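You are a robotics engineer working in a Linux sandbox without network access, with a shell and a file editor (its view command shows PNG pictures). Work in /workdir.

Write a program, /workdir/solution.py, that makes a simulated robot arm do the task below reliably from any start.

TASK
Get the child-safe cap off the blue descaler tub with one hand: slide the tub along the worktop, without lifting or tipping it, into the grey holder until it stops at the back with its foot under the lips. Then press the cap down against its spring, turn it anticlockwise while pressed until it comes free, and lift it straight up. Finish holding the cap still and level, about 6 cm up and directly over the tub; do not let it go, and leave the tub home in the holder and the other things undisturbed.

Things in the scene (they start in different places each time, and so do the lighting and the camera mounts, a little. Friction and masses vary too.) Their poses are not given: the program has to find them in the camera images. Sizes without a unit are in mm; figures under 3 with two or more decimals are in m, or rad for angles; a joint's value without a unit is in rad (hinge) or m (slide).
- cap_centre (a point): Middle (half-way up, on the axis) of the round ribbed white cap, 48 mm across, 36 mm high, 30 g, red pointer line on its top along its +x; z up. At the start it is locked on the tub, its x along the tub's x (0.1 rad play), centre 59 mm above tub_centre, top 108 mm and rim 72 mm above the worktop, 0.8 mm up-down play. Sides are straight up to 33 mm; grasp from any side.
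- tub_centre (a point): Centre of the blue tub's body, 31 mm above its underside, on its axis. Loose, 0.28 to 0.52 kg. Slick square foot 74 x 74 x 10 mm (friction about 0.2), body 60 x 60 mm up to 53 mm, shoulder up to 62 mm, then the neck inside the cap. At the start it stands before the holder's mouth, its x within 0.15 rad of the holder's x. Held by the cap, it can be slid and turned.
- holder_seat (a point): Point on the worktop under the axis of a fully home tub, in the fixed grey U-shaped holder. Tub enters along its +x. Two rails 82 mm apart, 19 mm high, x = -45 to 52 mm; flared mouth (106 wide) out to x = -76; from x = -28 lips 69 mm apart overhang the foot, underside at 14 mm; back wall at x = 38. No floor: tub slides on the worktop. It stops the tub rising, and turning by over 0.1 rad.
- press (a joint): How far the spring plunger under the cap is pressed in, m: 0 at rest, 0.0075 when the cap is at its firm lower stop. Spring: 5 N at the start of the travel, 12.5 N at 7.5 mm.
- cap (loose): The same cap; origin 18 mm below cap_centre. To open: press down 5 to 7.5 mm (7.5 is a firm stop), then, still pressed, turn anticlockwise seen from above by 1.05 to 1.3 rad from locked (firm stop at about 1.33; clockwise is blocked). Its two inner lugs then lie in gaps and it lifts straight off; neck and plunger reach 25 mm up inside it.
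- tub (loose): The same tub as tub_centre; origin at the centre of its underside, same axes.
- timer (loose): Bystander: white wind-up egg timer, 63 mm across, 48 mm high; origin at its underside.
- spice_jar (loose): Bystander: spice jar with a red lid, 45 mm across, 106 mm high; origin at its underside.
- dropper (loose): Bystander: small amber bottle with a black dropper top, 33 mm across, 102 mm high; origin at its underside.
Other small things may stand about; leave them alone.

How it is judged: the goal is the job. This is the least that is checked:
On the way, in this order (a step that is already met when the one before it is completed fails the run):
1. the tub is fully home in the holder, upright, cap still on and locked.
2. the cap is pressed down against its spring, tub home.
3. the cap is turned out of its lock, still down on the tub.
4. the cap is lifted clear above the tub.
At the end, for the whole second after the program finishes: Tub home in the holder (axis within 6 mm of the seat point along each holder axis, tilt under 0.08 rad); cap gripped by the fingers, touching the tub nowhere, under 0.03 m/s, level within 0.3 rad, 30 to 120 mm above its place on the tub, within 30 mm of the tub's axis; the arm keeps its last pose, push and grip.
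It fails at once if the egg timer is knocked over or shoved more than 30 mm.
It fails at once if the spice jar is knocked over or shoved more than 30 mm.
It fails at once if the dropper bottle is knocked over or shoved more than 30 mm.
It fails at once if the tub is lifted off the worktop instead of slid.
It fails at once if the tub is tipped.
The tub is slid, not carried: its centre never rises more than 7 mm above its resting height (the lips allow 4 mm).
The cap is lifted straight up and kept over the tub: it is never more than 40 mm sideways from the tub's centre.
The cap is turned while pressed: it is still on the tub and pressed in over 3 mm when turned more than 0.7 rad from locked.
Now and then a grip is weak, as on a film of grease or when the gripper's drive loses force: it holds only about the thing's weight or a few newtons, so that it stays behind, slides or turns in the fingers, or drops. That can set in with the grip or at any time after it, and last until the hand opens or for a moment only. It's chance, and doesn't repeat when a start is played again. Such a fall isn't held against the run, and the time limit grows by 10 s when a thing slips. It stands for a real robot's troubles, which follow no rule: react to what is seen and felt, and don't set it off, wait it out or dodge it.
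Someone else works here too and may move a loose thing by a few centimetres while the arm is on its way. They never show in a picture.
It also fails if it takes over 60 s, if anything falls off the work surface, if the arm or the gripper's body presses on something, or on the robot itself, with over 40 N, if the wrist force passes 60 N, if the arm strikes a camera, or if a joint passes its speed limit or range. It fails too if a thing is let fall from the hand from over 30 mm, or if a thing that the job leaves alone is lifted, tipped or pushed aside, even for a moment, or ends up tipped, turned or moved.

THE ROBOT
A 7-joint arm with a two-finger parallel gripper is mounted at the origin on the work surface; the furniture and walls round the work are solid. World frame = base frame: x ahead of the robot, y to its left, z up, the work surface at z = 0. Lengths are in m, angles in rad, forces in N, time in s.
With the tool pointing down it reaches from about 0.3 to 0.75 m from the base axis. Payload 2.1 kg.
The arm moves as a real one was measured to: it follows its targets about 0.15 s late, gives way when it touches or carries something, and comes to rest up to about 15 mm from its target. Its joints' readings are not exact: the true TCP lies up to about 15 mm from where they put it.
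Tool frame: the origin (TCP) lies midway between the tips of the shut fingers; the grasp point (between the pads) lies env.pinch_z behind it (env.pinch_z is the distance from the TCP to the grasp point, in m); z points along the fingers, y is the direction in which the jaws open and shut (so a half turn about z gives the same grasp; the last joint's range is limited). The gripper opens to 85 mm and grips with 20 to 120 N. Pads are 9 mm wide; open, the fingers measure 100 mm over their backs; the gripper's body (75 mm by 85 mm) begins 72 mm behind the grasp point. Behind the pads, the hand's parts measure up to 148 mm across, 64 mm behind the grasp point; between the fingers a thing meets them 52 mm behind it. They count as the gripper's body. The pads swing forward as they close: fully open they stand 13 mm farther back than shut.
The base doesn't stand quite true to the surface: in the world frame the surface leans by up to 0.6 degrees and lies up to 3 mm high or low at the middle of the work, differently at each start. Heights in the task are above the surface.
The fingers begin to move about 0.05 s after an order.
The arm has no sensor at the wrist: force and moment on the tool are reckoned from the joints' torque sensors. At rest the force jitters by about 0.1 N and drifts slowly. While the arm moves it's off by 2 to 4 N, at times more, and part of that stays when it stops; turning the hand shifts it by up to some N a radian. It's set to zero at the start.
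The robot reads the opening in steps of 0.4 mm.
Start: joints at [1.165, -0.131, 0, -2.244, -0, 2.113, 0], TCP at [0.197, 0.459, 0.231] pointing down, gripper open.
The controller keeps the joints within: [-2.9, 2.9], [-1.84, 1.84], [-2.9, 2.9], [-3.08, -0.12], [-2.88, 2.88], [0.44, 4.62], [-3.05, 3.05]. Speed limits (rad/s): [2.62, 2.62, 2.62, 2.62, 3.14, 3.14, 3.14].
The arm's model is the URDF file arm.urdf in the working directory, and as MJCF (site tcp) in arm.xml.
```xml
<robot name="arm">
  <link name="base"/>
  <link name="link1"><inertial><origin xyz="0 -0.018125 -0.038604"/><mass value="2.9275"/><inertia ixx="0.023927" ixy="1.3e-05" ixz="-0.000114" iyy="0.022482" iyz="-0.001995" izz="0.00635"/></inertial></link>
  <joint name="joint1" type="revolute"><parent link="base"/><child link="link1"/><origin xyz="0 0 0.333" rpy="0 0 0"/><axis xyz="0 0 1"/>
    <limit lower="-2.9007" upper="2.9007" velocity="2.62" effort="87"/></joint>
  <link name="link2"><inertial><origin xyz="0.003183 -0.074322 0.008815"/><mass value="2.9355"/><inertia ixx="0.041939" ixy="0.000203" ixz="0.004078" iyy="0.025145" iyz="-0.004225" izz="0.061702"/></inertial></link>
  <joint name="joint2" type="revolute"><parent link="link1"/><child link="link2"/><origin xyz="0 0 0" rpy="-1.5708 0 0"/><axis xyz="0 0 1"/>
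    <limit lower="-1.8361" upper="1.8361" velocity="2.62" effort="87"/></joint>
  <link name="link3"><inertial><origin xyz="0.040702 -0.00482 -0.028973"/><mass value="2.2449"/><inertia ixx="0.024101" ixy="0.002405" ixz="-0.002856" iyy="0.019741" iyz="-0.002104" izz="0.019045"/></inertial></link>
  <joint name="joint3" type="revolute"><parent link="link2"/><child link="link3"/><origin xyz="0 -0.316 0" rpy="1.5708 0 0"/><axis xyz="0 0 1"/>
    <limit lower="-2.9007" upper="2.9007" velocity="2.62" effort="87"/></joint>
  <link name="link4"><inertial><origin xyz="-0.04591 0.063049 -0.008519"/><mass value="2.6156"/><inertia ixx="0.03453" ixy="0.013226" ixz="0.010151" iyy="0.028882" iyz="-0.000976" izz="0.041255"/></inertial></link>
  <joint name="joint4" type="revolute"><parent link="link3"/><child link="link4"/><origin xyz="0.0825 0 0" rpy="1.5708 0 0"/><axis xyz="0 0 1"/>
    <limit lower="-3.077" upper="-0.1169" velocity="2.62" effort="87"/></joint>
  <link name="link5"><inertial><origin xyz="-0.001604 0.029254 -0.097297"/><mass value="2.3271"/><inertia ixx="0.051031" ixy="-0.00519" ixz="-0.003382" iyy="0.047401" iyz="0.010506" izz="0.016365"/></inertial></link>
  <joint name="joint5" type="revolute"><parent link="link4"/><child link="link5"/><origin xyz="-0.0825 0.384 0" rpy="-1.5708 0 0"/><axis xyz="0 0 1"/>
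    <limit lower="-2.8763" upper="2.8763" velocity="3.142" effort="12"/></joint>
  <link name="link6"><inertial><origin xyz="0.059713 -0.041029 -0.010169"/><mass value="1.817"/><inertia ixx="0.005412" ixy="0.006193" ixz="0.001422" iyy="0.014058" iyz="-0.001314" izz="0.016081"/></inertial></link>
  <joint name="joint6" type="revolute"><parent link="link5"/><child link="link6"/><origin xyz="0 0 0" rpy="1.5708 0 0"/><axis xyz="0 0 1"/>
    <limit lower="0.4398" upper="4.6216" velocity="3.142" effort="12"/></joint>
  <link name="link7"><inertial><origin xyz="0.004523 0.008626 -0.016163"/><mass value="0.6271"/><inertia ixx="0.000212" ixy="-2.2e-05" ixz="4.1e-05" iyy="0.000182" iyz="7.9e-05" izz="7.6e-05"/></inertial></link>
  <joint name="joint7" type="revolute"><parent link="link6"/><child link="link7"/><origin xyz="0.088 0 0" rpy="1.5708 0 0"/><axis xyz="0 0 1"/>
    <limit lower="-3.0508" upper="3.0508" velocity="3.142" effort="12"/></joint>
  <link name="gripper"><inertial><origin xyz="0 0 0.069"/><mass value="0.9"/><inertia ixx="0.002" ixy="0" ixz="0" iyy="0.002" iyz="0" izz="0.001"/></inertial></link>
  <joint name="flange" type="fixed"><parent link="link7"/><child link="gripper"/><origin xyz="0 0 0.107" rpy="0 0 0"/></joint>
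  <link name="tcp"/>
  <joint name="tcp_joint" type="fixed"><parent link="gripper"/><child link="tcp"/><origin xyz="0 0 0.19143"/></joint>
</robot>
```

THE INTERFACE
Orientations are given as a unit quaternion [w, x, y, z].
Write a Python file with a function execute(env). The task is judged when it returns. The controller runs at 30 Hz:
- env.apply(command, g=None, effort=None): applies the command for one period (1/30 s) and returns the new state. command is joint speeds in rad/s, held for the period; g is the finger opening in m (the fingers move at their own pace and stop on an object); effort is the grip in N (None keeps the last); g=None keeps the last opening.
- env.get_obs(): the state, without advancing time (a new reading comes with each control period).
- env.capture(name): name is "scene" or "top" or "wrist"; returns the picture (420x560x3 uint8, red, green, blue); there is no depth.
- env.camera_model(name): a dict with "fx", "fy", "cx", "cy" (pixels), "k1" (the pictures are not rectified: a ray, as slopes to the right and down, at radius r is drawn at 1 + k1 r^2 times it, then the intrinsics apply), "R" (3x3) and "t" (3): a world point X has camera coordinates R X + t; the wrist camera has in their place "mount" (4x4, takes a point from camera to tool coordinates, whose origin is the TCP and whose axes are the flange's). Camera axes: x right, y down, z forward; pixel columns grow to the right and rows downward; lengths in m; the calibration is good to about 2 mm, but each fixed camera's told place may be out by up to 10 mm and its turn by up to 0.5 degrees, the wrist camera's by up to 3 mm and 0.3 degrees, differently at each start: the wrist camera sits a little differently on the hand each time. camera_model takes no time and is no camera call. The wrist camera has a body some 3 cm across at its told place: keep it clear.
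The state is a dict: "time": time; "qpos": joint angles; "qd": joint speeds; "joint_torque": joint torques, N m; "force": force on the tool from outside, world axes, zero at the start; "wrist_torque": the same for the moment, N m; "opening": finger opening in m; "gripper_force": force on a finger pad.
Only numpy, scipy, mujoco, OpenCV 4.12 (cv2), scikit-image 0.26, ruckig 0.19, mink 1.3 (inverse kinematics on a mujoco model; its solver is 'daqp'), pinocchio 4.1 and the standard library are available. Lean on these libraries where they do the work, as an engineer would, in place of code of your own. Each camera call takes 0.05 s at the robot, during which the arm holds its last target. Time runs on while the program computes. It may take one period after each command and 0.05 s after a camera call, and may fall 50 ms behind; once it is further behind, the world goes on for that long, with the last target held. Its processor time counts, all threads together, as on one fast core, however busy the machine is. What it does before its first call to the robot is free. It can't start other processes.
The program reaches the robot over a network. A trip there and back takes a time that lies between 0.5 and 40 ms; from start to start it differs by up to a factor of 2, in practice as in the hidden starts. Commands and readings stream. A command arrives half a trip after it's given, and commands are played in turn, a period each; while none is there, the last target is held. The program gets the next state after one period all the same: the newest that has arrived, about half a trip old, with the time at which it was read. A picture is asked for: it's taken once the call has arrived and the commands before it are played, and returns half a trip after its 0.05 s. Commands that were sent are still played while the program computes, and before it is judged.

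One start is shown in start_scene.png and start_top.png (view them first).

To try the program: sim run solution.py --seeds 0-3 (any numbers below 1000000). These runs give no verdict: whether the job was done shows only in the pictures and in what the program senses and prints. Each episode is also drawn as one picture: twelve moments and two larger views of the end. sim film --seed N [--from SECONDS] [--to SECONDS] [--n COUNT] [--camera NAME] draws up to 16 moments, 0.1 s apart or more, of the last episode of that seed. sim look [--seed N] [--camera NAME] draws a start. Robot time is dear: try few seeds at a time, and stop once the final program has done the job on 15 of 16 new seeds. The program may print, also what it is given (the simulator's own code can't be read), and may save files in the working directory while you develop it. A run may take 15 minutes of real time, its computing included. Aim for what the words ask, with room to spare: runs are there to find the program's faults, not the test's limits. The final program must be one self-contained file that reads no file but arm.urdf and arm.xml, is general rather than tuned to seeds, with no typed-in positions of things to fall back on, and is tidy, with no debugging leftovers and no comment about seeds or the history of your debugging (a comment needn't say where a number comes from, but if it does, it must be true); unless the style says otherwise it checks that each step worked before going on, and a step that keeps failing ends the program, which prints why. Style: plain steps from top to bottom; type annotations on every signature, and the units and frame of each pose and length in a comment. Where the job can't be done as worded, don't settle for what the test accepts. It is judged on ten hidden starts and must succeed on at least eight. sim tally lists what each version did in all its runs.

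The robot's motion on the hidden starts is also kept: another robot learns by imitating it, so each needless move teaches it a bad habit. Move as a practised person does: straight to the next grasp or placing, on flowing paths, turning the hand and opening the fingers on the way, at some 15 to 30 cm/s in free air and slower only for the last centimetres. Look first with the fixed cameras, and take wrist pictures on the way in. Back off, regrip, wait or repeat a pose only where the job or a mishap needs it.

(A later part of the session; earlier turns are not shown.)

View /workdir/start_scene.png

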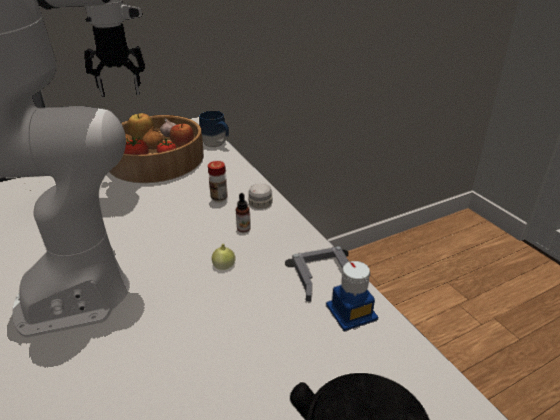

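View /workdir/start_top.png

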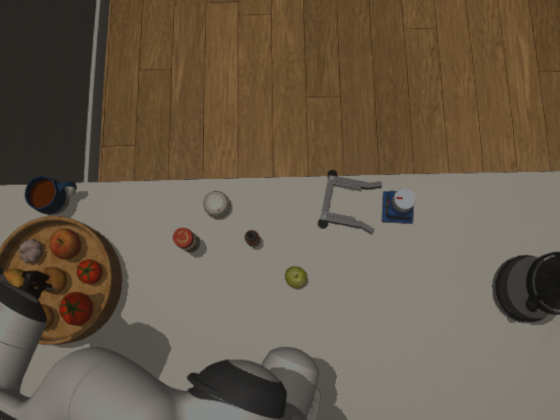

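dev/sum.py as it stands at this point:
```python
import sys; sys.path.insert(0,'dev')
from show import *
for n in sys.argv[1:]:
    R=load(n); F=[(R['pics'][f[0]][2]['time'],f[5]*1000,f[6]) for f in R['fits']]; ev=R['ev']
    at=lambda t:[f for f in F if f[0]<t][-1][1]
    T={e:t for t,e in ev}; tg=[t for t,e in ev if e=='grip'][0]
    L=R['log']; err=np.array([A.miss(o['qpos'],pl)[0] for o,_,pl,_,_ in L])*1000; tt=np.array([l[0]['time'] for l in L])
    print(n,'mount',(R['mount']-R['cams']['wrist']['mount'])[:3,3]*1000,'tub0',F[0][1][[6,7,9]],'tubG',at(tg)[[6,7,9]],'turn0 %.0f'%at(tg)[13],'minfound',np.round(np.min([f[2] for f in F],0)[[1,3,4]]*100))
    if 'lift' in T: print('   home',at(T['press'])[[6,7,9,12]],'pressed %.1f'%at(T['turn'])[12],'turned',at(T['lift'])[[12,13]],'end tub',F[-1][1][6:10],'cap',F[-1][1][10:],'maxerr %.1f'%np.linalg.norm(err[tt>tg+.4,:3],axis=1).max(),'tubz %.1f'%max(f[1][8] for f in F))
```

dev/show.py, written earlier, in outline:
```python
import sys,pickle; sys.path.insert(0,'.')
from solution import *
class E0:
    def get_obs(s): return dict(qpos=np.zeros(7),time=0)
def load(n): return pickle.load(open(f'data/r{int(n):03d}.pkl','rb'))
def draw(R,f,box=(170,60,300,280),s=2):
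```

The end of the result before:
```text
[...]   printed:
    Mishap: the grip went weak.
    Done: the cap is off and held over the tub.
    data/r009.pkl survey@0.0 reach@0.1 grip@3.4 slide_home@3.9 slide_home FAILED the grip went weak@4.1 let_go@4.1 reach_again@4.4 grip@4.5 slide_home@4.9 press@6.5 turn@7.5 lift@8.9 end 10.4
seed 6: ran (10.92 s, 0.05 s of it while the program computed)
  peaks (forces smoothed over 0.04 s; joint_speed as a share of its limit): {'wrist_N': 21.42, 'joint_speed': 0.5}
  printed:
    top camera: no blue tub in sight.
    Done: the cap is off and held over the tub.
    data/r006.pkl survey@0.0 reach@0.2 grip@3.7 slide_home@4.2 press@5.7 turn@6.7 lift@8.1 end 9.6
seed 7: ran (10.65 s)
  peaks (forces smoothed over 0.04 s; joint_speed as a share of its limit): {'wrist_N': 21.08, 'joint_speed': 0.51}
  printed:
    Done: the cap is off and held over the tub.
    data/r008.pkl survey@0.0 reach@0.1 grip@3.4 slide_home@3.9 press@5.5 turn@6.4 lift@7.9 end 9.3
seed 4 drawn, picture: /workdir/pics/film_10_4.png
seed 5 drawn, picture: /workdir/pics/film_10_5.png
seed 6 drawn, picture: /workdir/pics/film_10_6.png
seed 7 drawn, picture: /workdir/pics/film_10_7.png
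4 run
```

```bash
cd /workdir; python dev/sum.py 6 7 8 9; python dev/show.py 9 2 | awk '$1>2.4' | cut -c1-170; python dev/show.py 6 0 | head -8; python - <<'E'
import sys; sys.path.insert(0,'dev')
from show import *
for n in range(2,10):
    R=load(n); im=R['pics'][0][1].astype(int); d=im[...,2]-im[...,0]; c=R['cams']['top']; v=View(R['pics'][0][1],c,c['R'].T,-c['R'].T@c['t'])
    u,w=v.project(Layout(R['fits'][0][5]).cap_pose()[:3]*[1,1,0]).astype(int); p=d[w-22:w+22,u-22:u+22]
    print(n,np.percentile(p,[20,70,80,90,98]),(p>35).sum(),(p>25).sum(), im[w+40,u])
E
```

View /workdir/dev/a.png

```text
6 mount [-1.3 -0.1  1.1] tub0 [-123.7    1.8  -92.3] tubG [-122.7    2.3  -46.2] turn0 33 minfound [81. 71. 66.]
   home [ 0.7  0.3  4.1 -0. ] pressed -8.3 turned [  -8.6 1189.2] end tub [ 1.4  0.3 -0.1  0.4] cap [   1.5    0.6   58.2 1192. ] maxerr 3.1 tubz -0.0
7 mount [-0.5 -0.9 -0.1] tub0 [-128.3   -5.1  -90.4] tubG [-129.    -3.9  -96.7] turn0 18 minfound [75. 71. 23.]
   home [ 0.5 -1.3 -7.3 -0.2] pressed -8.4 turned [  -8.5 1202. ] end tub [ 0.9  0.2 -0.1 -6.4] cap [   1.4   -0.2   58.  1194. ] maxerr 3.0 tubz 0.0
8 mount [-1.2 -1.7  2.1] tub0 [-134.9    8.7  110. ] tubG [-134.     8.2  100.3] turn0 -5 minfound [81. 79. 42.]
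   home [ 0.6  0.7  0.  -0. ] pressed -7.9 turned [  -8.1 1188.2] end tub [ 1.4  1.8 -0.2 -3.5] cap [   1.6    0.2   58.5 1201.8] maxerr 2.5 tubz 0.1
9 mount [ 0.7 -0.3  1. ] tub0 [-138.3   -2.9 -147. ] tubG [-138.1   -3.8 -130.4] turn0 -10 minfound [86. 76. 24.]
   home [ 0.5 -1.9 -3.6 -0.2] pressed -8.2 turned [  -8.4 1187.8] end tub [ 1.1 -0.5 -0.2 -6.7] cap [   2.1    0.5   58.4 1202.6] maxerr 3.1 tubz -0.0
mount [ 0.7 -0.3  1. ] [ -71.6   25.4 -172.3]
2.46 [ 372.  -104.8  154.5   54. ] err[-0.1 -0.8  0.7 -0.8 -2.7 -1.4] v29 F[1.5 0.2 1. ] op85.1 gf0 push-0
2.49    FIT seat[ 449.1 -113.1    1.8] ang[  -2.   -11.6 1343.8] tub[-139.2   -4.4   -0.3 -151. ] cap[ 0.1  0.2 -0.1 14.6] [ 96  95  86 100]
2.58 [ 384.7 -139.8  150.5  -14.4] err[-1.  -0.7  0.8 -0.5 -1.3  1.6] v37 F[2.7 0.5 0. ] op85.1 gf0 push-0
2.64 [ 392.3 -161.6  148.5  -50.9] err[-0.8  0.2  0.8 -0.9 -2.   0.8] v32 F[ 3.7 -0.5 -1. ] op85.1 gf0 push-0
2.71    FIT seat[ 448.8 -113.4    1.4] ang[  -2.4  -12.8 1343.5] tub[-138.8   -4.3   -0.2 -131.7] cap[  0.2   0.2  -0.  -13.8] [96 91 98 24]
2.71 [ 399.6 -182.2  146.3  -87.4] err[-0.4 -0.1  1.1 -1.5 -3.2  0. ] v32 F[ 1.7 -1.3 -0.1] op85.1 gf0 push-0
2.83 [ 410.7 -214.8  143.5 -145.2] err[-0.4  0.2  0.7 -1.7 -3.1 -2.7] v25 F[ 3.3 -1.9  0.4] op85.1 gf0 push-0
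2.89 [ 415.1 -228.   141.3 -170. ] err[-0.5 -0.4  0.3 -1.8 -3.2 -5.5] v19 F[ 4.  -2.2  0.7] op85.1 gf0 push-0
2.92    FIT seat[ 448.4 -113.6    1.1] ang[  -1.9  -12.2 1343.7] tub[-137.9   -4.    -0.1 -132.2] cap[  0.1   0.   -0.  -10.8] [ 95  95  97 100]
3.01 [ 420.7 -242.8  134.2 -201.2] err[-1.6 -0.9 -0.1 -0.5 -0.9 -5. ] v12 F[ 3.9 -3.   1.1] op85.1 gf0 push-0
3.08 [ 421.8 -246.7  128.1 -209.8] err[-1.6 -0.8 -0.1 -0.4 -0.6 -4.2] v10 F[ 2.4 -0.4 -0.3] op85.1 gf0 push-0
3.14    FIT seat[ 448.5 -113.3    0.8] ang[  -1.8  -10.  1344.5] tub[-138.    -3.8   -0.1 -134.3] cap[  0.1  -0.    0.  -10.4] [ 95  98  87 100]
3.14 [ 422.  -248.4  121.2 -212.7] err[-1.4 -0.5 -0.4 -0.4 -0.7 -4.1] v11 F[ 3.5 -2.7  2.1] op85.1 gf0 push-0
3.26 [ 421.9 -249.   107.6 -214. ] err[-1.4  0.3 -0.6 -0.1 -0.2 -3.2] v12 F[ 0.9 -0.6  1.1] op85.1 gf0 push-0
3.33 [ 421.9 -249.1  100.  -214. ] err[-1.5  0.4 -0.7 -0.3 -0.5 -3.2] v11 F[ 2.3 -2.1  1.1] op85.1 gf0 push-0
3.36    FIT seat[ 448.8 -112.9    0.9] ang[  -1.7   -9.4 1344.6] tub[-138.1   -3.8   -0.2 -130.4] cap[ 0.2  0.  -0.  -9.9] [ 95  98  86 100]
3.42 == grip
3.45 [ 421.8 -249.    88.  -214. ] err[-1.2  0.5 -0.6 -0.2 -0.4 -3.2] v8 F[ 2.9 -2.2 -0.1] op85.1 gf0 push-0
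3.52 [ 421.6 -248.9   83.7 -214. ] err[-1.   0.5 -0.4 -0.3 -0.6 -3.2] v5 F[ 3.2 -1.7 -0.1] op85.1 gf0 push-0
3.58 [ 421.6 -248.9   81.2 -214. ] err[-0.9  0.6 -0.3 -0.4 -0.7 -3.2] v3 F[ 3.3 -2.6  1.4] op83.6 gf0 push-0
3.65 [ 421.6 -248.9   80.1 -214. ] err[-0.8  0.7 -0.1 -0.6 -1.  -3.2] v1 F[ 2.8 -2.2  0.7] op74.2 gf0 push-0
3.72 [ 421.4 -248.8   79.8 -214. ] err[-0.5  0.7 -0.1 -0.8 -1.5 -3.2] v0 F[ 3.2 -2.4  1.6] op64.1 gf0 push-0
3.78 [ 421.3 -248.7   79.8 -214. ] err[-0.4  0.7 -0.  -0.9 -1.6 -3.2] v0 F[ 3.  -3.   1.3] op53.9 gf0 push-0
3.85 [ 421.3 -248.7   79.8 -213.9] err[-0.4  0.6 -0.1 -0.9 -1.6 -3.3] v1 F[ 1.5 -1.2  6.8] op46.0 gf62 push-0
3.88    FIT seat[ 448.8 -112.6    0.8] ang[  -0.8  -10.2 1345.1] tub[-138.2   -3.9   -0.1 -131.9] cap[-0.2 -0.1 -0.  -6. ] [ 94 100  85 100]
3.93 == slide_home
3.97 [ 421.5 -248.8   80.3 -213.9] err[-0.6  0.7 -0.6 -0.4 -0.6 -3.3] v0 F[ 2.8 -2.8  2.8] op46.0 gf61 push-0
4.03 [ 421.5 -248.8   80.3 -213.9] err[-0.6  0.7 -0.6 -0.3 -0.6 -3.2] v0 F[ 2.6 -2.1  3.8] op46.0 gf61 push-0
4.10 == slide_home FAILED the grip went weak
4.10 == let_go
4.10 [ 421.2 -248.4   80.  -213.7] err[-0.3  0.7 -0.3 -0.7 -1.3 -1.4] v2 F[ 2.9 -2.9  1.8] op47.8 gf11 push-0
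4.13    FIT seat[ 448.8 -112.5    0.7] ang[  -0.6   -9.7 1345.4] tub[-138.3   -4.    -0.1 -132.2] cap[  0.5   0.4  -0.4 -19.8] [ 94 100  86 100]
4.22 [ 421.4 -246.4   79.3 -205.9] err[-0.1 -0.9  0.7 -0.7 -1.2  0.3] v1 F[ 2.8 -4.   0.9] op47.8 gf10 push-0
4.28 [ 421.4 -246.4   79.3 -205.8] err[-0.2 -0.9  0.7 -0.7 -1.2  0.2] v0 F[ 2.5 -3.4  0.1] op53.9 gf0 push-0
4.35 [ 421.4 -246.4   79.3 -205.8] err[-0.2 -0.9  0.7 -0.7 -1.2  0.2] v0 F[ 2.5 -3.1  0.5] op63.7 gf0 push-0
4.38 == reach_again
4.42    FIT seat[ 448.9 -112.7    0.9] ang[  -0.2   -9.5 1344.5] tub[-137.9   -4.1   -0.1 -132.6] cap[ 1.7  0.4  0.  23. ] [ 93 100  89 100]
4.42 [ 421.4 -246.4   79.3 -205.8] err[-0.2 -0.9  0.7 -0.7 -1.2  0.2] v0 F[ 2.8 -3.1  1. ] op73.8 gf0 push-0
4.47 == grip
4.53 [ 421.4 -246.4   79.3 -205.8] err[-0.2 -0.9  0.7 -0.7 -1.2  0.2] v0 F[ 3.1 -3.   0.9] op83.6 gf0 push-0
4.60 [ 421.4 -246.4   79.3 -205.8] err[-0.1 -0.8  0.7 -0.7 -1.2  0.2] v0 F[ 3.1 -3.5  0.9] op74.2 gf0 push-0
4.67 [ 421.4 -246.4   79.3 -205.8] err[-0.1 -0.5  0.6 -0.7 -1.2  0.2] v0 F[ 3.4 -3.3  1. ] op64.1 gf0 push-0
4.73 [ 421.4 -246.4   79.3 -205.8] err[-0.  -0.   0.4 -0.7 -1.2  0.2] v0 F[ 3.4 -3.4  1. ] op53.9 gf0 push-0
4.80 [ 421.5 -246.4   79.5 -205.8] err[-0.1  0.2  0.2 -0.5 -1.   0.2] v1 F[ 1.9 -2.3  5.6] op46.0 gf62 push-0
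4.83    FIT seat[ 448.9 -112.7    1. ] ang[   0.5   -9.3 1344.9] tub[-137.9   -4.2   -0.1 -133.2] cap[ 1.8  0.4 -0.2 24.7] [ 94 100  88 100]
4.89 == slide_home
4.92 [ 421.7 -246.6   80.  -205.8] err[-0.3  0.4 -0.4  0.  -0.   0.2] v0 F[ 2.9 -2.7 -0.3] op46.0 gf61 push-0
4.99 [ 421.7 -246.6   80.  -205.8] err[-0.3  0.4 -0.4  0.  -0.   0.3] v0 F[ 2.7 -2.5  0.2] op46.0 gf61 push-0
5.06 [ 421.7 -246.5   80.  -205.7] err[-0.2  0.6 -0.3 -0.  -0.1  2.2] v0 F[ 3.2 -2.9  1.2] op46.0 gf61 push-0
5.12 [ 421.7 -246.    80.  -200.7] err[-0.3  1.3 -0.3 -0.1 -0.2  5.6] v1 F[ 3.2 -4.2  1. ] op46.0 gf61 push-0
5.19    FIT seat[ 448.8 -112.5    1. ] ang[   0.6   -8.9 1345.4] tub[-135.9   -4.2   -0.1 -117.4] cap[ 2.   0.5 -0.2 27.4] [ 94  91  90 100]
5.19 [ 422.1 -244.2   80.  -185.7] err[-0.6  2.2 -0.3  0.4  0.6  7.6] v4 F[ 2.3 -4.3  2.8] op46.0 gf61 push-0
5.31 [ 423.5 -235.5   80.  -144.8] err[-1.3  2.7 -0.3  1.8  3.2  6.6] v11 F[ 4.9 -5.1  0. ] op46.0 gf61 push-0
5.38 [ 424.4 -227.9   80.  -124.9] err[-1.2  2.7 -0.3  1.8  3.2  7.6] v13 F[ 3.1 -5.1  1. ] op46.0 gf61 push-0
5.44 [ 425.4 -218.9   80.1 -108.5] err[-0.7  2.4 -0.4  1.1  2.1  5.2] v14 F[ 2.7 -5.9  0.9] op46.0 gf61 push-0
5.51 [ 426.5 -209.3   80.1  -99.7] err[-0.   2.  -0.4  0.3  0.6  2.2] v15 F[ 2.5 -6.2  1.6] op46.0 gf61 push-0
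5.54    FIT seat[ 448.9 -112.2    1.3] ang[   1.7   -9.5 1345.3] tub[-96.1  -0.5  -0.1 -29.4] cap[ 2.   0.5 -0.2 23.5] [ 97  70  89 100]
5.62 [ 429.5 -192.1   80.2  -96.7] err[ 0.6  0.9 -0.5 -0.4 -1.   0.5] v16 F[ 1.1 -5.8  0.7] op46.0 gf61 push-0
5.69 [ 431.6 -182.5   80.3  -96.1] err[ 0.6  0.4 -0.5 -0.3 -0.8 -0.1] v14 F[ 4.5 -4.   2.1] op46.0 gf61 push-0
5.76 [ 433.7 -173.7   80.4  -96.2] err[ 0.6  0.7 -0.5 -0.1 -0.2  0.2] v14 F[ 2.6 -5.5  0.8] op46.0 gf61 push-0
5.83 [ 435.8 -164.8   80.4  -95.9] err[ 0.7  0.9 -0.5 -0.2 -0.6  0.5] v14 F[ 2.3 -4.5  2.2] op46.0 gf61 push-0
5.89    FIT seat[ 449.  -111.6    1.5] ang[   2.7  -10.  1345.5] tub[-46.7  -0.1  -0.1 -27.3] cap[ 2.   0.5 -0.3 25.4] [ 93  68  89 100]
5.89 [ 437.9 -155.6   80.5  -95.3] err[ 0.7  0.9 -0.4 -0.4 -1.   0.7] v14 F[ 3.2 -4.2  0.7] op46.0 gf61 push-0
6.01 [ 442.  -139.1   80.6  -94.9] err[ 0.2  0.3 -0.4 -0.5 -1.5  0.7] v15 F[ 1.3 -2.5  1.1] op46.0 gf61 push-0
6.08 [ 444.2 -130.5   80.7  -94.6] err[ 0.   0.3 -0.4 -0.5 -1.6  0.4] v12 F[ 2.5 -5.7  1.7] op46.0 gf61 push-0
6.14 [ 446.1 -123.1   80.7  -94.8] err[-0.1  0.6 -0.4 -0.4 -1.6  0.7] v11 F[ 2.2 -4.5  2.3] op46.0 gf61 push-0
6.21 [ 447.7 -117.    80.8  -94.9] err[-0.3  0.7 -0.4 -0.4 -1.6  1. ] v8 F[ 1.8 -3.7  2.6] op46.0 gf62 push-0
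6.28 [ 448.8 -112.7   80.8  -94.8] err[-0.5  0.7 -0.3 -0.4 -1.5  1.1] v5 F[ 2.8 -4.2  1.3] op46.0 gf62 push-0
6.34 [ 449.5 -110.1   80.8  -94.7] err[-0.6  0.6 -0.4 -0.3 -1.4  1. ] v3 F[ 2.7 -5.   4.9] op46.0 gf62 push-0
6.41 [ 450.2 -109.3   81.   -93.9] err[-1.   0.8 -0.6  0.   0.1  0.2] v1 F[ 3.4 -4.3  0.3] op46.0 gf61 push-0
6.47    FIT seat[ 448.9 -111.1    1.7] ang[   1.7  -10.  1346.9] tub[ 0.5 -1.9 -0.  -3.6] cap[ 2.1  0.4 -0.2  4.3] [ 93  97  90 100]
6.47 [ 450.2 -109.2   81.   -93.6] err[-1.   0.9 -0.5  0.1  0.3 -0. ] v0 F[ 3.4 -3.9  0.5] op46.0 gf61 push-0
6.53 == press
6.59 [ 450.2 -109.2   81.   -93.6] err[-1.   0.9 -0.5  0.1  0.3 -0. ] v0 F[ 3.6 -4.   0.9] op46.0 gf61 push-5
6.66 [ 449.9 -109.1   80.8  -93.7] err[-0.8  0.9 -0.3  0.   0.   0. ] v1 F[ 5.3 -6.7  5.2] op46.0 gf62 push-5
6.72 [ 450.  -109.3   80.8  -94. ] err[-0.8  1.  -0.4  0.2  0.6  0.3] v0 F[ 4.9 -6.6  5.5] op46.0 gf62 push-6
6.79 [ 450.  -109.4   80.5  -94.2] err[-0.8  0.9 -0.5  0.3  1.1  0.6] v1 F[ 4.7 -6.3  6.1] op46.0 gf62 push-7
6.86 [ 450.  -109.5   79.7  -94.3] err[-0.7  0.7 -0.4  0.3  1.   0.8] v2 F[ 3.3 -5.2  6.7] op46.0 gf62 push-8
6.92 [ 450.  -109.5   78.2  -94.3] err[-0.5  0.2  0.1  0.1  0.4  1. ] v2 F[ 3.1 -4.6  8.2] op46.0 gf62 push-9
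6.99 [ 450.  -109.5   76.6  -94.3] err[-0.3 -0.3  0.7 -0.  -0.2  1.2] v2 F[ 2.6 -3.1  9. ] op46.0 gf62 push-10
7.06 [ 450.  -109.4   75.2  -94.3] err[-0.1 -0.8  1.  -0.2 -0.8  1.3] v2 F[ 2.6 -3.5 11.2] op46.0 gf62 push-11
7.12 [ 449.9 -109.4   74.1  -94.3] err[ 0.1 -1.3  1.1 -0.3 -1.2  1.5] v1 F[ 3.3 -3.9 12.5] op46.0 gf62 push-12
7.19 [ 449.9 -109.4   73.5  -94.3] err[ 0.3 -1.6  0.9 -0.3 -1.6  1.6] v1 F[ 3.5 -4.2 12.8] op46.0 gf63 push-15
7.26 [ 449.8 -109.4   73.3  -94.4] err[ 0.4 -1.9  0.6 -0.4 -2.   1.7] v0 F[ 4.1 -4.6 13.3] op46.0 gf63 push-17
7.33 [ 449.7 -109.4   73.   -94.4] err[ 0.6 -2.   0.8 -0.6 -2.5  1.7] v1 F[ 5.4 -4.8 13.4] op46.0 gf63 push-17
7.39 [ 449.7 -109.4   72.9  -94.4] err[ 0.6 -2.   0.8 -0.6 -2.5  1.8] v0 F[ 3.9 -4.1 17. ] op46.0 gf63 push-17
7.42    FIT seat[ 448.4 -110.9    1.4] ang[   1.7   -9.5 1346.3] tub[ 0.5 -2.3 -0.  -3.1] cap[ 1.9  0.8 -8.2 -3.1] [ 95 100  88 100]
7.48 == turn
7.52 [ 449.7 -109.4   72.9  -94.4] err[ 0.6 -2.   0.8 -0.6 -2.5  1.7] v0 F[ 3.8 -4.  17.3] op46.0 gf63 push-17
7.58 [ 449.7 -109.4   72.9  -94.4] err[ 0.6 -2.   0.8 -0.6 -2.5  1.8] v0 F[ 3.8 -4.  17.4] op46.0 gf63 push-17
7.65 [ 449.7 -109.4   72.9  -92.1] err[ 0.6 -2.   0.8 -0.6 -2.5  2.3] v0 F[ 4.1 -4.  17. ] op46.0 gf63 push-17
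7.72    FIT seat[ 448.5 -110.9    1.3] ang[   1.8   -9.  1346.7] tub[ 0.4 -2.2 -0.1 -4.3] cap[ 1.9  0.8 -8.  11.9] [ 94  97  87 100]
7.72 [ 449.7 -109.4   72.9  -81.8] err[ 0.6 -2.   0.8 -0.6 -2.5  3.6] v0 F[ 2.7 -4.  18.3] op46.0 gf63 push-17
7.83 [ 449.7 -109.4   72.9  -21.9] err[ 0.6 -2.   0.8 -0.6 -2.5  1.5] v0 F[ 2.4 -1.8 19.3] op46.0 gf63 push-17
7.90 [ 449.7 -109.4   72.9   28.7] err[ 0.6 -2.   0.8 -0.6 -2.5  9.1] v0 F[ 1.  -1.7 21.9] op46.0 gf63 push-17
7.97 [ 449.7 -109.4   72.9  103.6] err[ 0.6 -2.   0.8 -0.6 -2.5  8.9] v0 F[ 2.8  0.1 21.3] op46.0 gf63 push-17
8.00    FIT seat[ 448.4 -111.     1.5] ang[   2.7   -7.8 1346.5] tub[ 0.7 -1.8 -0.2 -1.8] cap[  1.7   0.7  -7.8 237.8] [ 89  97  85 100]
8.08 [ 449.7 -109.4   72.9  263.7] err[ 0.6 -1.9  0.8 -0.6 -2.5  3. ] v0 F[ 1.4  0.5 23. ] op46.0 gf63 push-17
8.15 [ 449.7 -109.4   72.9  348.1] err[ 0.6 -1.9  0.8 -0.6 -2.5 10.3] v0 F[ 1.9 -0.1 23.3] op46.0 gf63 push-17
8.22 [ 449.7 -109.4   72.9  439. ] err[ 0.7 -1.9  0.8 -0.6 -2.5 11.5] v0 F[ 0.6 -1.9 21.1] op46.0 gf64 push-17
8.28    FIT seat[ 448.4 -111.     1.8] ang[   3.5   -8.2 1346.5] tub[ 1.  -1.4 -0.2 -3.4] cap[  1.3   0.3  -8.1 625.3] [ 91  69  78 100]
8.28 [ 449.7 -109.4   72.9  534.4] err[ 0.7 -1.9  0.8 -0.6 -2.5  8.6] v0 F[ 0.6 -1.3 21.5] op46.0 gf64 push-17
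8.40 [ 449.7 -109.4   72.9  703.9] err[ 0.7 -1.9  0.8 -0.6 -2.5  0.6] v0 F[ 1.4  0.6 22.4] op46.0 gf64 push-17
8.47 [ 449.7 -109.4   72.9  786.5] err[ 0.7 -1.9  0.8 -0.6 -2.5  9.3] v0 F[ 1.  -0.  23.3] op46.0 gf64 push-17
8.53 [ 449.7 -109.4   72.9  874.8] err[ 0.7 -1.8  0.8 -0.5 -2.5  7.8] v0 F[-0.4 -0.2 23.2] op46.0 gf64 push-17
8.57    FIT seat[ 448.5 -111.     2. ] ang[   3.4   -7.9 1346.7] tub[ 1.2 -1.2 -0.3 -7.5] cap[   1.     0.1   -8.3 1006.6] [ 86  74  85 100]
8.65 [ 449.7 -109.4   72.9 1003.4] err[ 0.7 -1.8  0.8 -0.6 -2.5  2.6] v0 F[ 1.2 -1.1 23.2] op46.0 gf64 push-17
8.72 [ 449.7 -109.4   72.9 1050.6] err[ 0.7 -1.8  0.8 -0.6 -2.5  2.1] v0 F[-0.1 -1.2 22.6] op46.0 gf64 push-17
8.78 [ 449.7 -109.4   72.9 1079.2] err[ 0.7 -1.8  0.8 -0.6 -2.4  1.6] v0 F[-1.8 -1.7 22.9] op46.0 gf64 push-17
8.85 [ 449.7 -109.4   72.9 1092.3] err[ 0.7 -1.8  0.8 -0.6 -2.4  1.1] v0 F[-1.5 -1.8 23.7] op46.0 gf64 push-17
8.88    FIT seat[ 448.5 -111.     2.1] ang[   3.4   -6.9 1347.7] tub[ 1.1 -1.1 -0.1 -5.7] cap[   1.     0.    -8.4 1187.8] [ 94  89  91 100]
8.94 == lift
8.97 [ 449.7 -109.4   72.9 1095.8] err[ 0.7 -1.8  0.8 -0.6 -2.4  0.8] v0 F[-1.  -2.3 22.8] op46.0 gf64 push-17
9.04 [ 449.7 -109.4   72.9 1095.8] err[ 0.7 -1.8  0.8 -0.5 -2.4  0.8] v0 F[-0.9 -2.2 22.4] op46.0 gf63 push-17
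9.11 [ 449.7 -109.4   73.  1095.8] err[ 0.7 -1.8  0.9 -0.5 -2.3  0.8] v0 F[-0.1 -2.1 20. ] op46.0 gf63 push-12
9.18 [ 449.9 -109.4   73.2 1095.8] err[ 0.6 -1.8  1.3 -0.4 -1.9  0.8] v0 F[ 1.  -2.2 13.8] op46.0 gf63 push-10
9.24 [ 450.  -109.5   73.9 1095.8] err[ 0.4 -1.7  2.1 -0.3 -1.2  0.8] v2 F[ 0.4 -2.  13. ] op46.0 gf63 push-7
9.31 [ 450.  -109.5   76.1 1095.8] err[ 0.3 -1.7  2.6 -0.  -0.3  0.8] v5 F[-0.2 -2.8  9.8] op46.0 gf62 push-0
9.38 [ 450.2 -109.6   80.  1095.7] err[ 0.1 -1.6  2.2  0.4  1.7  0.9] v7 F[-2.5 -3.   3.4] op46.0 gf62 push-0
9.44 [ 450.4 -109.6   85.5 1095.7] err[-0.2 -1.5  1.4  1.1  4.4  0.9] v8 F[ 1.2 -0.3 -1.1] op46.0 gf61 push-0
9.47    FIT seat[ 449.  -111.4    2.4] ang[   2.6   -7.5 1347.5] tub[ 1.1 -0.8 -0.2 -5.4] cap[   1.2   -0.4    6.7 1205.5] [ 93  91  95 100]
9.56 [ 449.8 -109.5   94.8 1095.7] err[ 0.2 -1.6  1.1  1.4  5.9  0.9] v8 F[ 0.3 -0.6 -1.8] op46.0 gf61 push-0
9.62 [ 449.5 -109.4   99.9 1095.7] err[ 0.4 -1.6  1.4  1.3  5.7  0.9] v7 F[ 2.1  0.  -0.6] op46.0 gf61 push-0
9.69    FIT seat[ 449.  -111.7    2.4] ang[   1.5   -6.8 1347.1] tub[ 1.1 -0.8 -0.2 -6.5] cap[   1.5    0.7   22.9 1203.6] [ 91  88  94 100]
9.69 [ 449.3 -109.3  104.6 1095.7] err[ 0.5 -1.6  1.9  1.2  5.1  0.9] v7 F[ 1.9 -0.9 -1.8] op46.0 gf61 push-0
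9.81 [ 449.4 -109.4  113.8 1095.7] err[ 0.2 -1.5  2.1  0.9  3.9  0.9] v8 F[ 0.8  1.2 -1.7] op46.0 gf61 push-0
9.88 [ 449.6 -109.4  119.1 1095.7] err[-0.1 -1.5  2.1  0.9  3.9  0.9] v8 F[ 0.8 -1.2 -1.7] op46.0 gf61 push-0
9.91    FIT seat[ 448.9 -112.     2.5] ang[   0.4   -5.5 1346.3] tub[ 1.1 -0.7 -0.2 -5.3] cap[   1.8    0.2   39.9 1204. ] [ 95  92  86 100]
9.99 [ 449.6 -109.4  128.4 1095.7] err[-0.2 -1.4  1.8  0.6  3.   0.9] v8 F[ 1.2 -0.9 -2.4] op46.0 gf61 push-0
10.06 [ 449.5 -109.4  133.  1095.7] err[-0.2 -1.4  1.3  0.6  2.9  0.9] v6 F[ 1.6 -0.7 -1. ] op46.0 gf61 push-0
10.12    FIT seat[ 448.7 -112.3    2.8] ang[  -0.4   -4.1 1345.8] tub[ 1.1 -0.6 -0.2 -5.9] cap[   1.9    0.3   54.9 1205.7] [ 91  95  85 100]
10.12 [ 449.4 -109.3  136.5 1095.7] err[-0.1 -1.4  1.1  0.5  2.8  0.9] v4 F[ 1.6 -1.  -2.4] op46.0 gf61 push-0
10.25 [ 449.2 -109.3  140.1 1095.7] err[-0.  -1.4  0.7  0.5  2.7  0.9] v1 F[ 1.1 -0.8 -2. ] op46.0 gf61 push-0
10.32 [ 449.3 -109.3  140.6 1095.7] err[-0.1 -1.4  0.7  0.5  2.8  0.9] v0 F[ 2.1 -1.4 -2. ] op46.0 gf61 push-0
10.35    FIT seat[ 448.7 -112.4    2.7] ang[  -0.8   -4.1 1345.8] tub[ 1.1 -0.5 -0.2 -6.7] cap[   2.1    0.5   58.4 1202.6] [ 91  95  83 100]
mount [-1.3 -0.1  1.1] [ -73.6   25.6 -172.3]
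0.00 == survey
0.05    FIT seat[ 439.5 -160.2    0.4] ang[   1.7   -0.4 1406.8] tub[-123.7    1.8   -0.1  -92.3] cap[-0.   0.  -0.  32.1] [ 93  96  71 100]
0.24 == reach
2.51    FIT seat[ 439.8 -178.4    9.4] ang[  -2.1   -5.3 1399.8] tub[-124.8    1.9   -0.2  -53.3] cap[ 0.2  0.2 -0.2 19.6] [ 94  77  72 100]
2.73    FIT seat[ 439.2 -179.     9.3] ang[  -6.    -7.7 1398.1] tub[-124.1    1.9   -0.3  -60. ] cap[ 0.3  0.  -0.1 28.7] [ 95  94  86 100]
2.94    FIT seat[ 438.6 -179.3    8.4] ang[  -9.5   -5.6 1396.7] tub[-123.6    2.1   -0.2  -54.4] cap[ 0.3 -0.  -0.  29.9] [98 95 93 66]
3.17    FIT seat[ 437.9 -179.7    8.1] ang[  -9.9   -3.9 1396.2] tub[-122.7    2.2   -0.1  -44.9] cap[ 0.2 -0.1  0.  22.5] [ 99  72  97 100]
2 [-8.  7. 43. 63. 73.] 456 502 [132 129 123]
3 [-16.    0.   27.   35.   58.3] 189 405 [123 117 107]
4 [-7.  7. 40. 62. 81.] 413 485 [129 125 123]
5 [-11.    5.5  33.   54.   62. ] 357 467 [142 138 130]
6 [ 0.   6.  17.  26.  45.3] 114 198 [114 112 114]
7 [ 4.  24.5 48.  68.  89. ] 481 573 [134 134 138]
8 [-4.   8.  32.  53.  68.3] 357 433 [116 115 113]
9 [ 8. 15. 38. 62. 88.] 411 496 [131 132 140]
```

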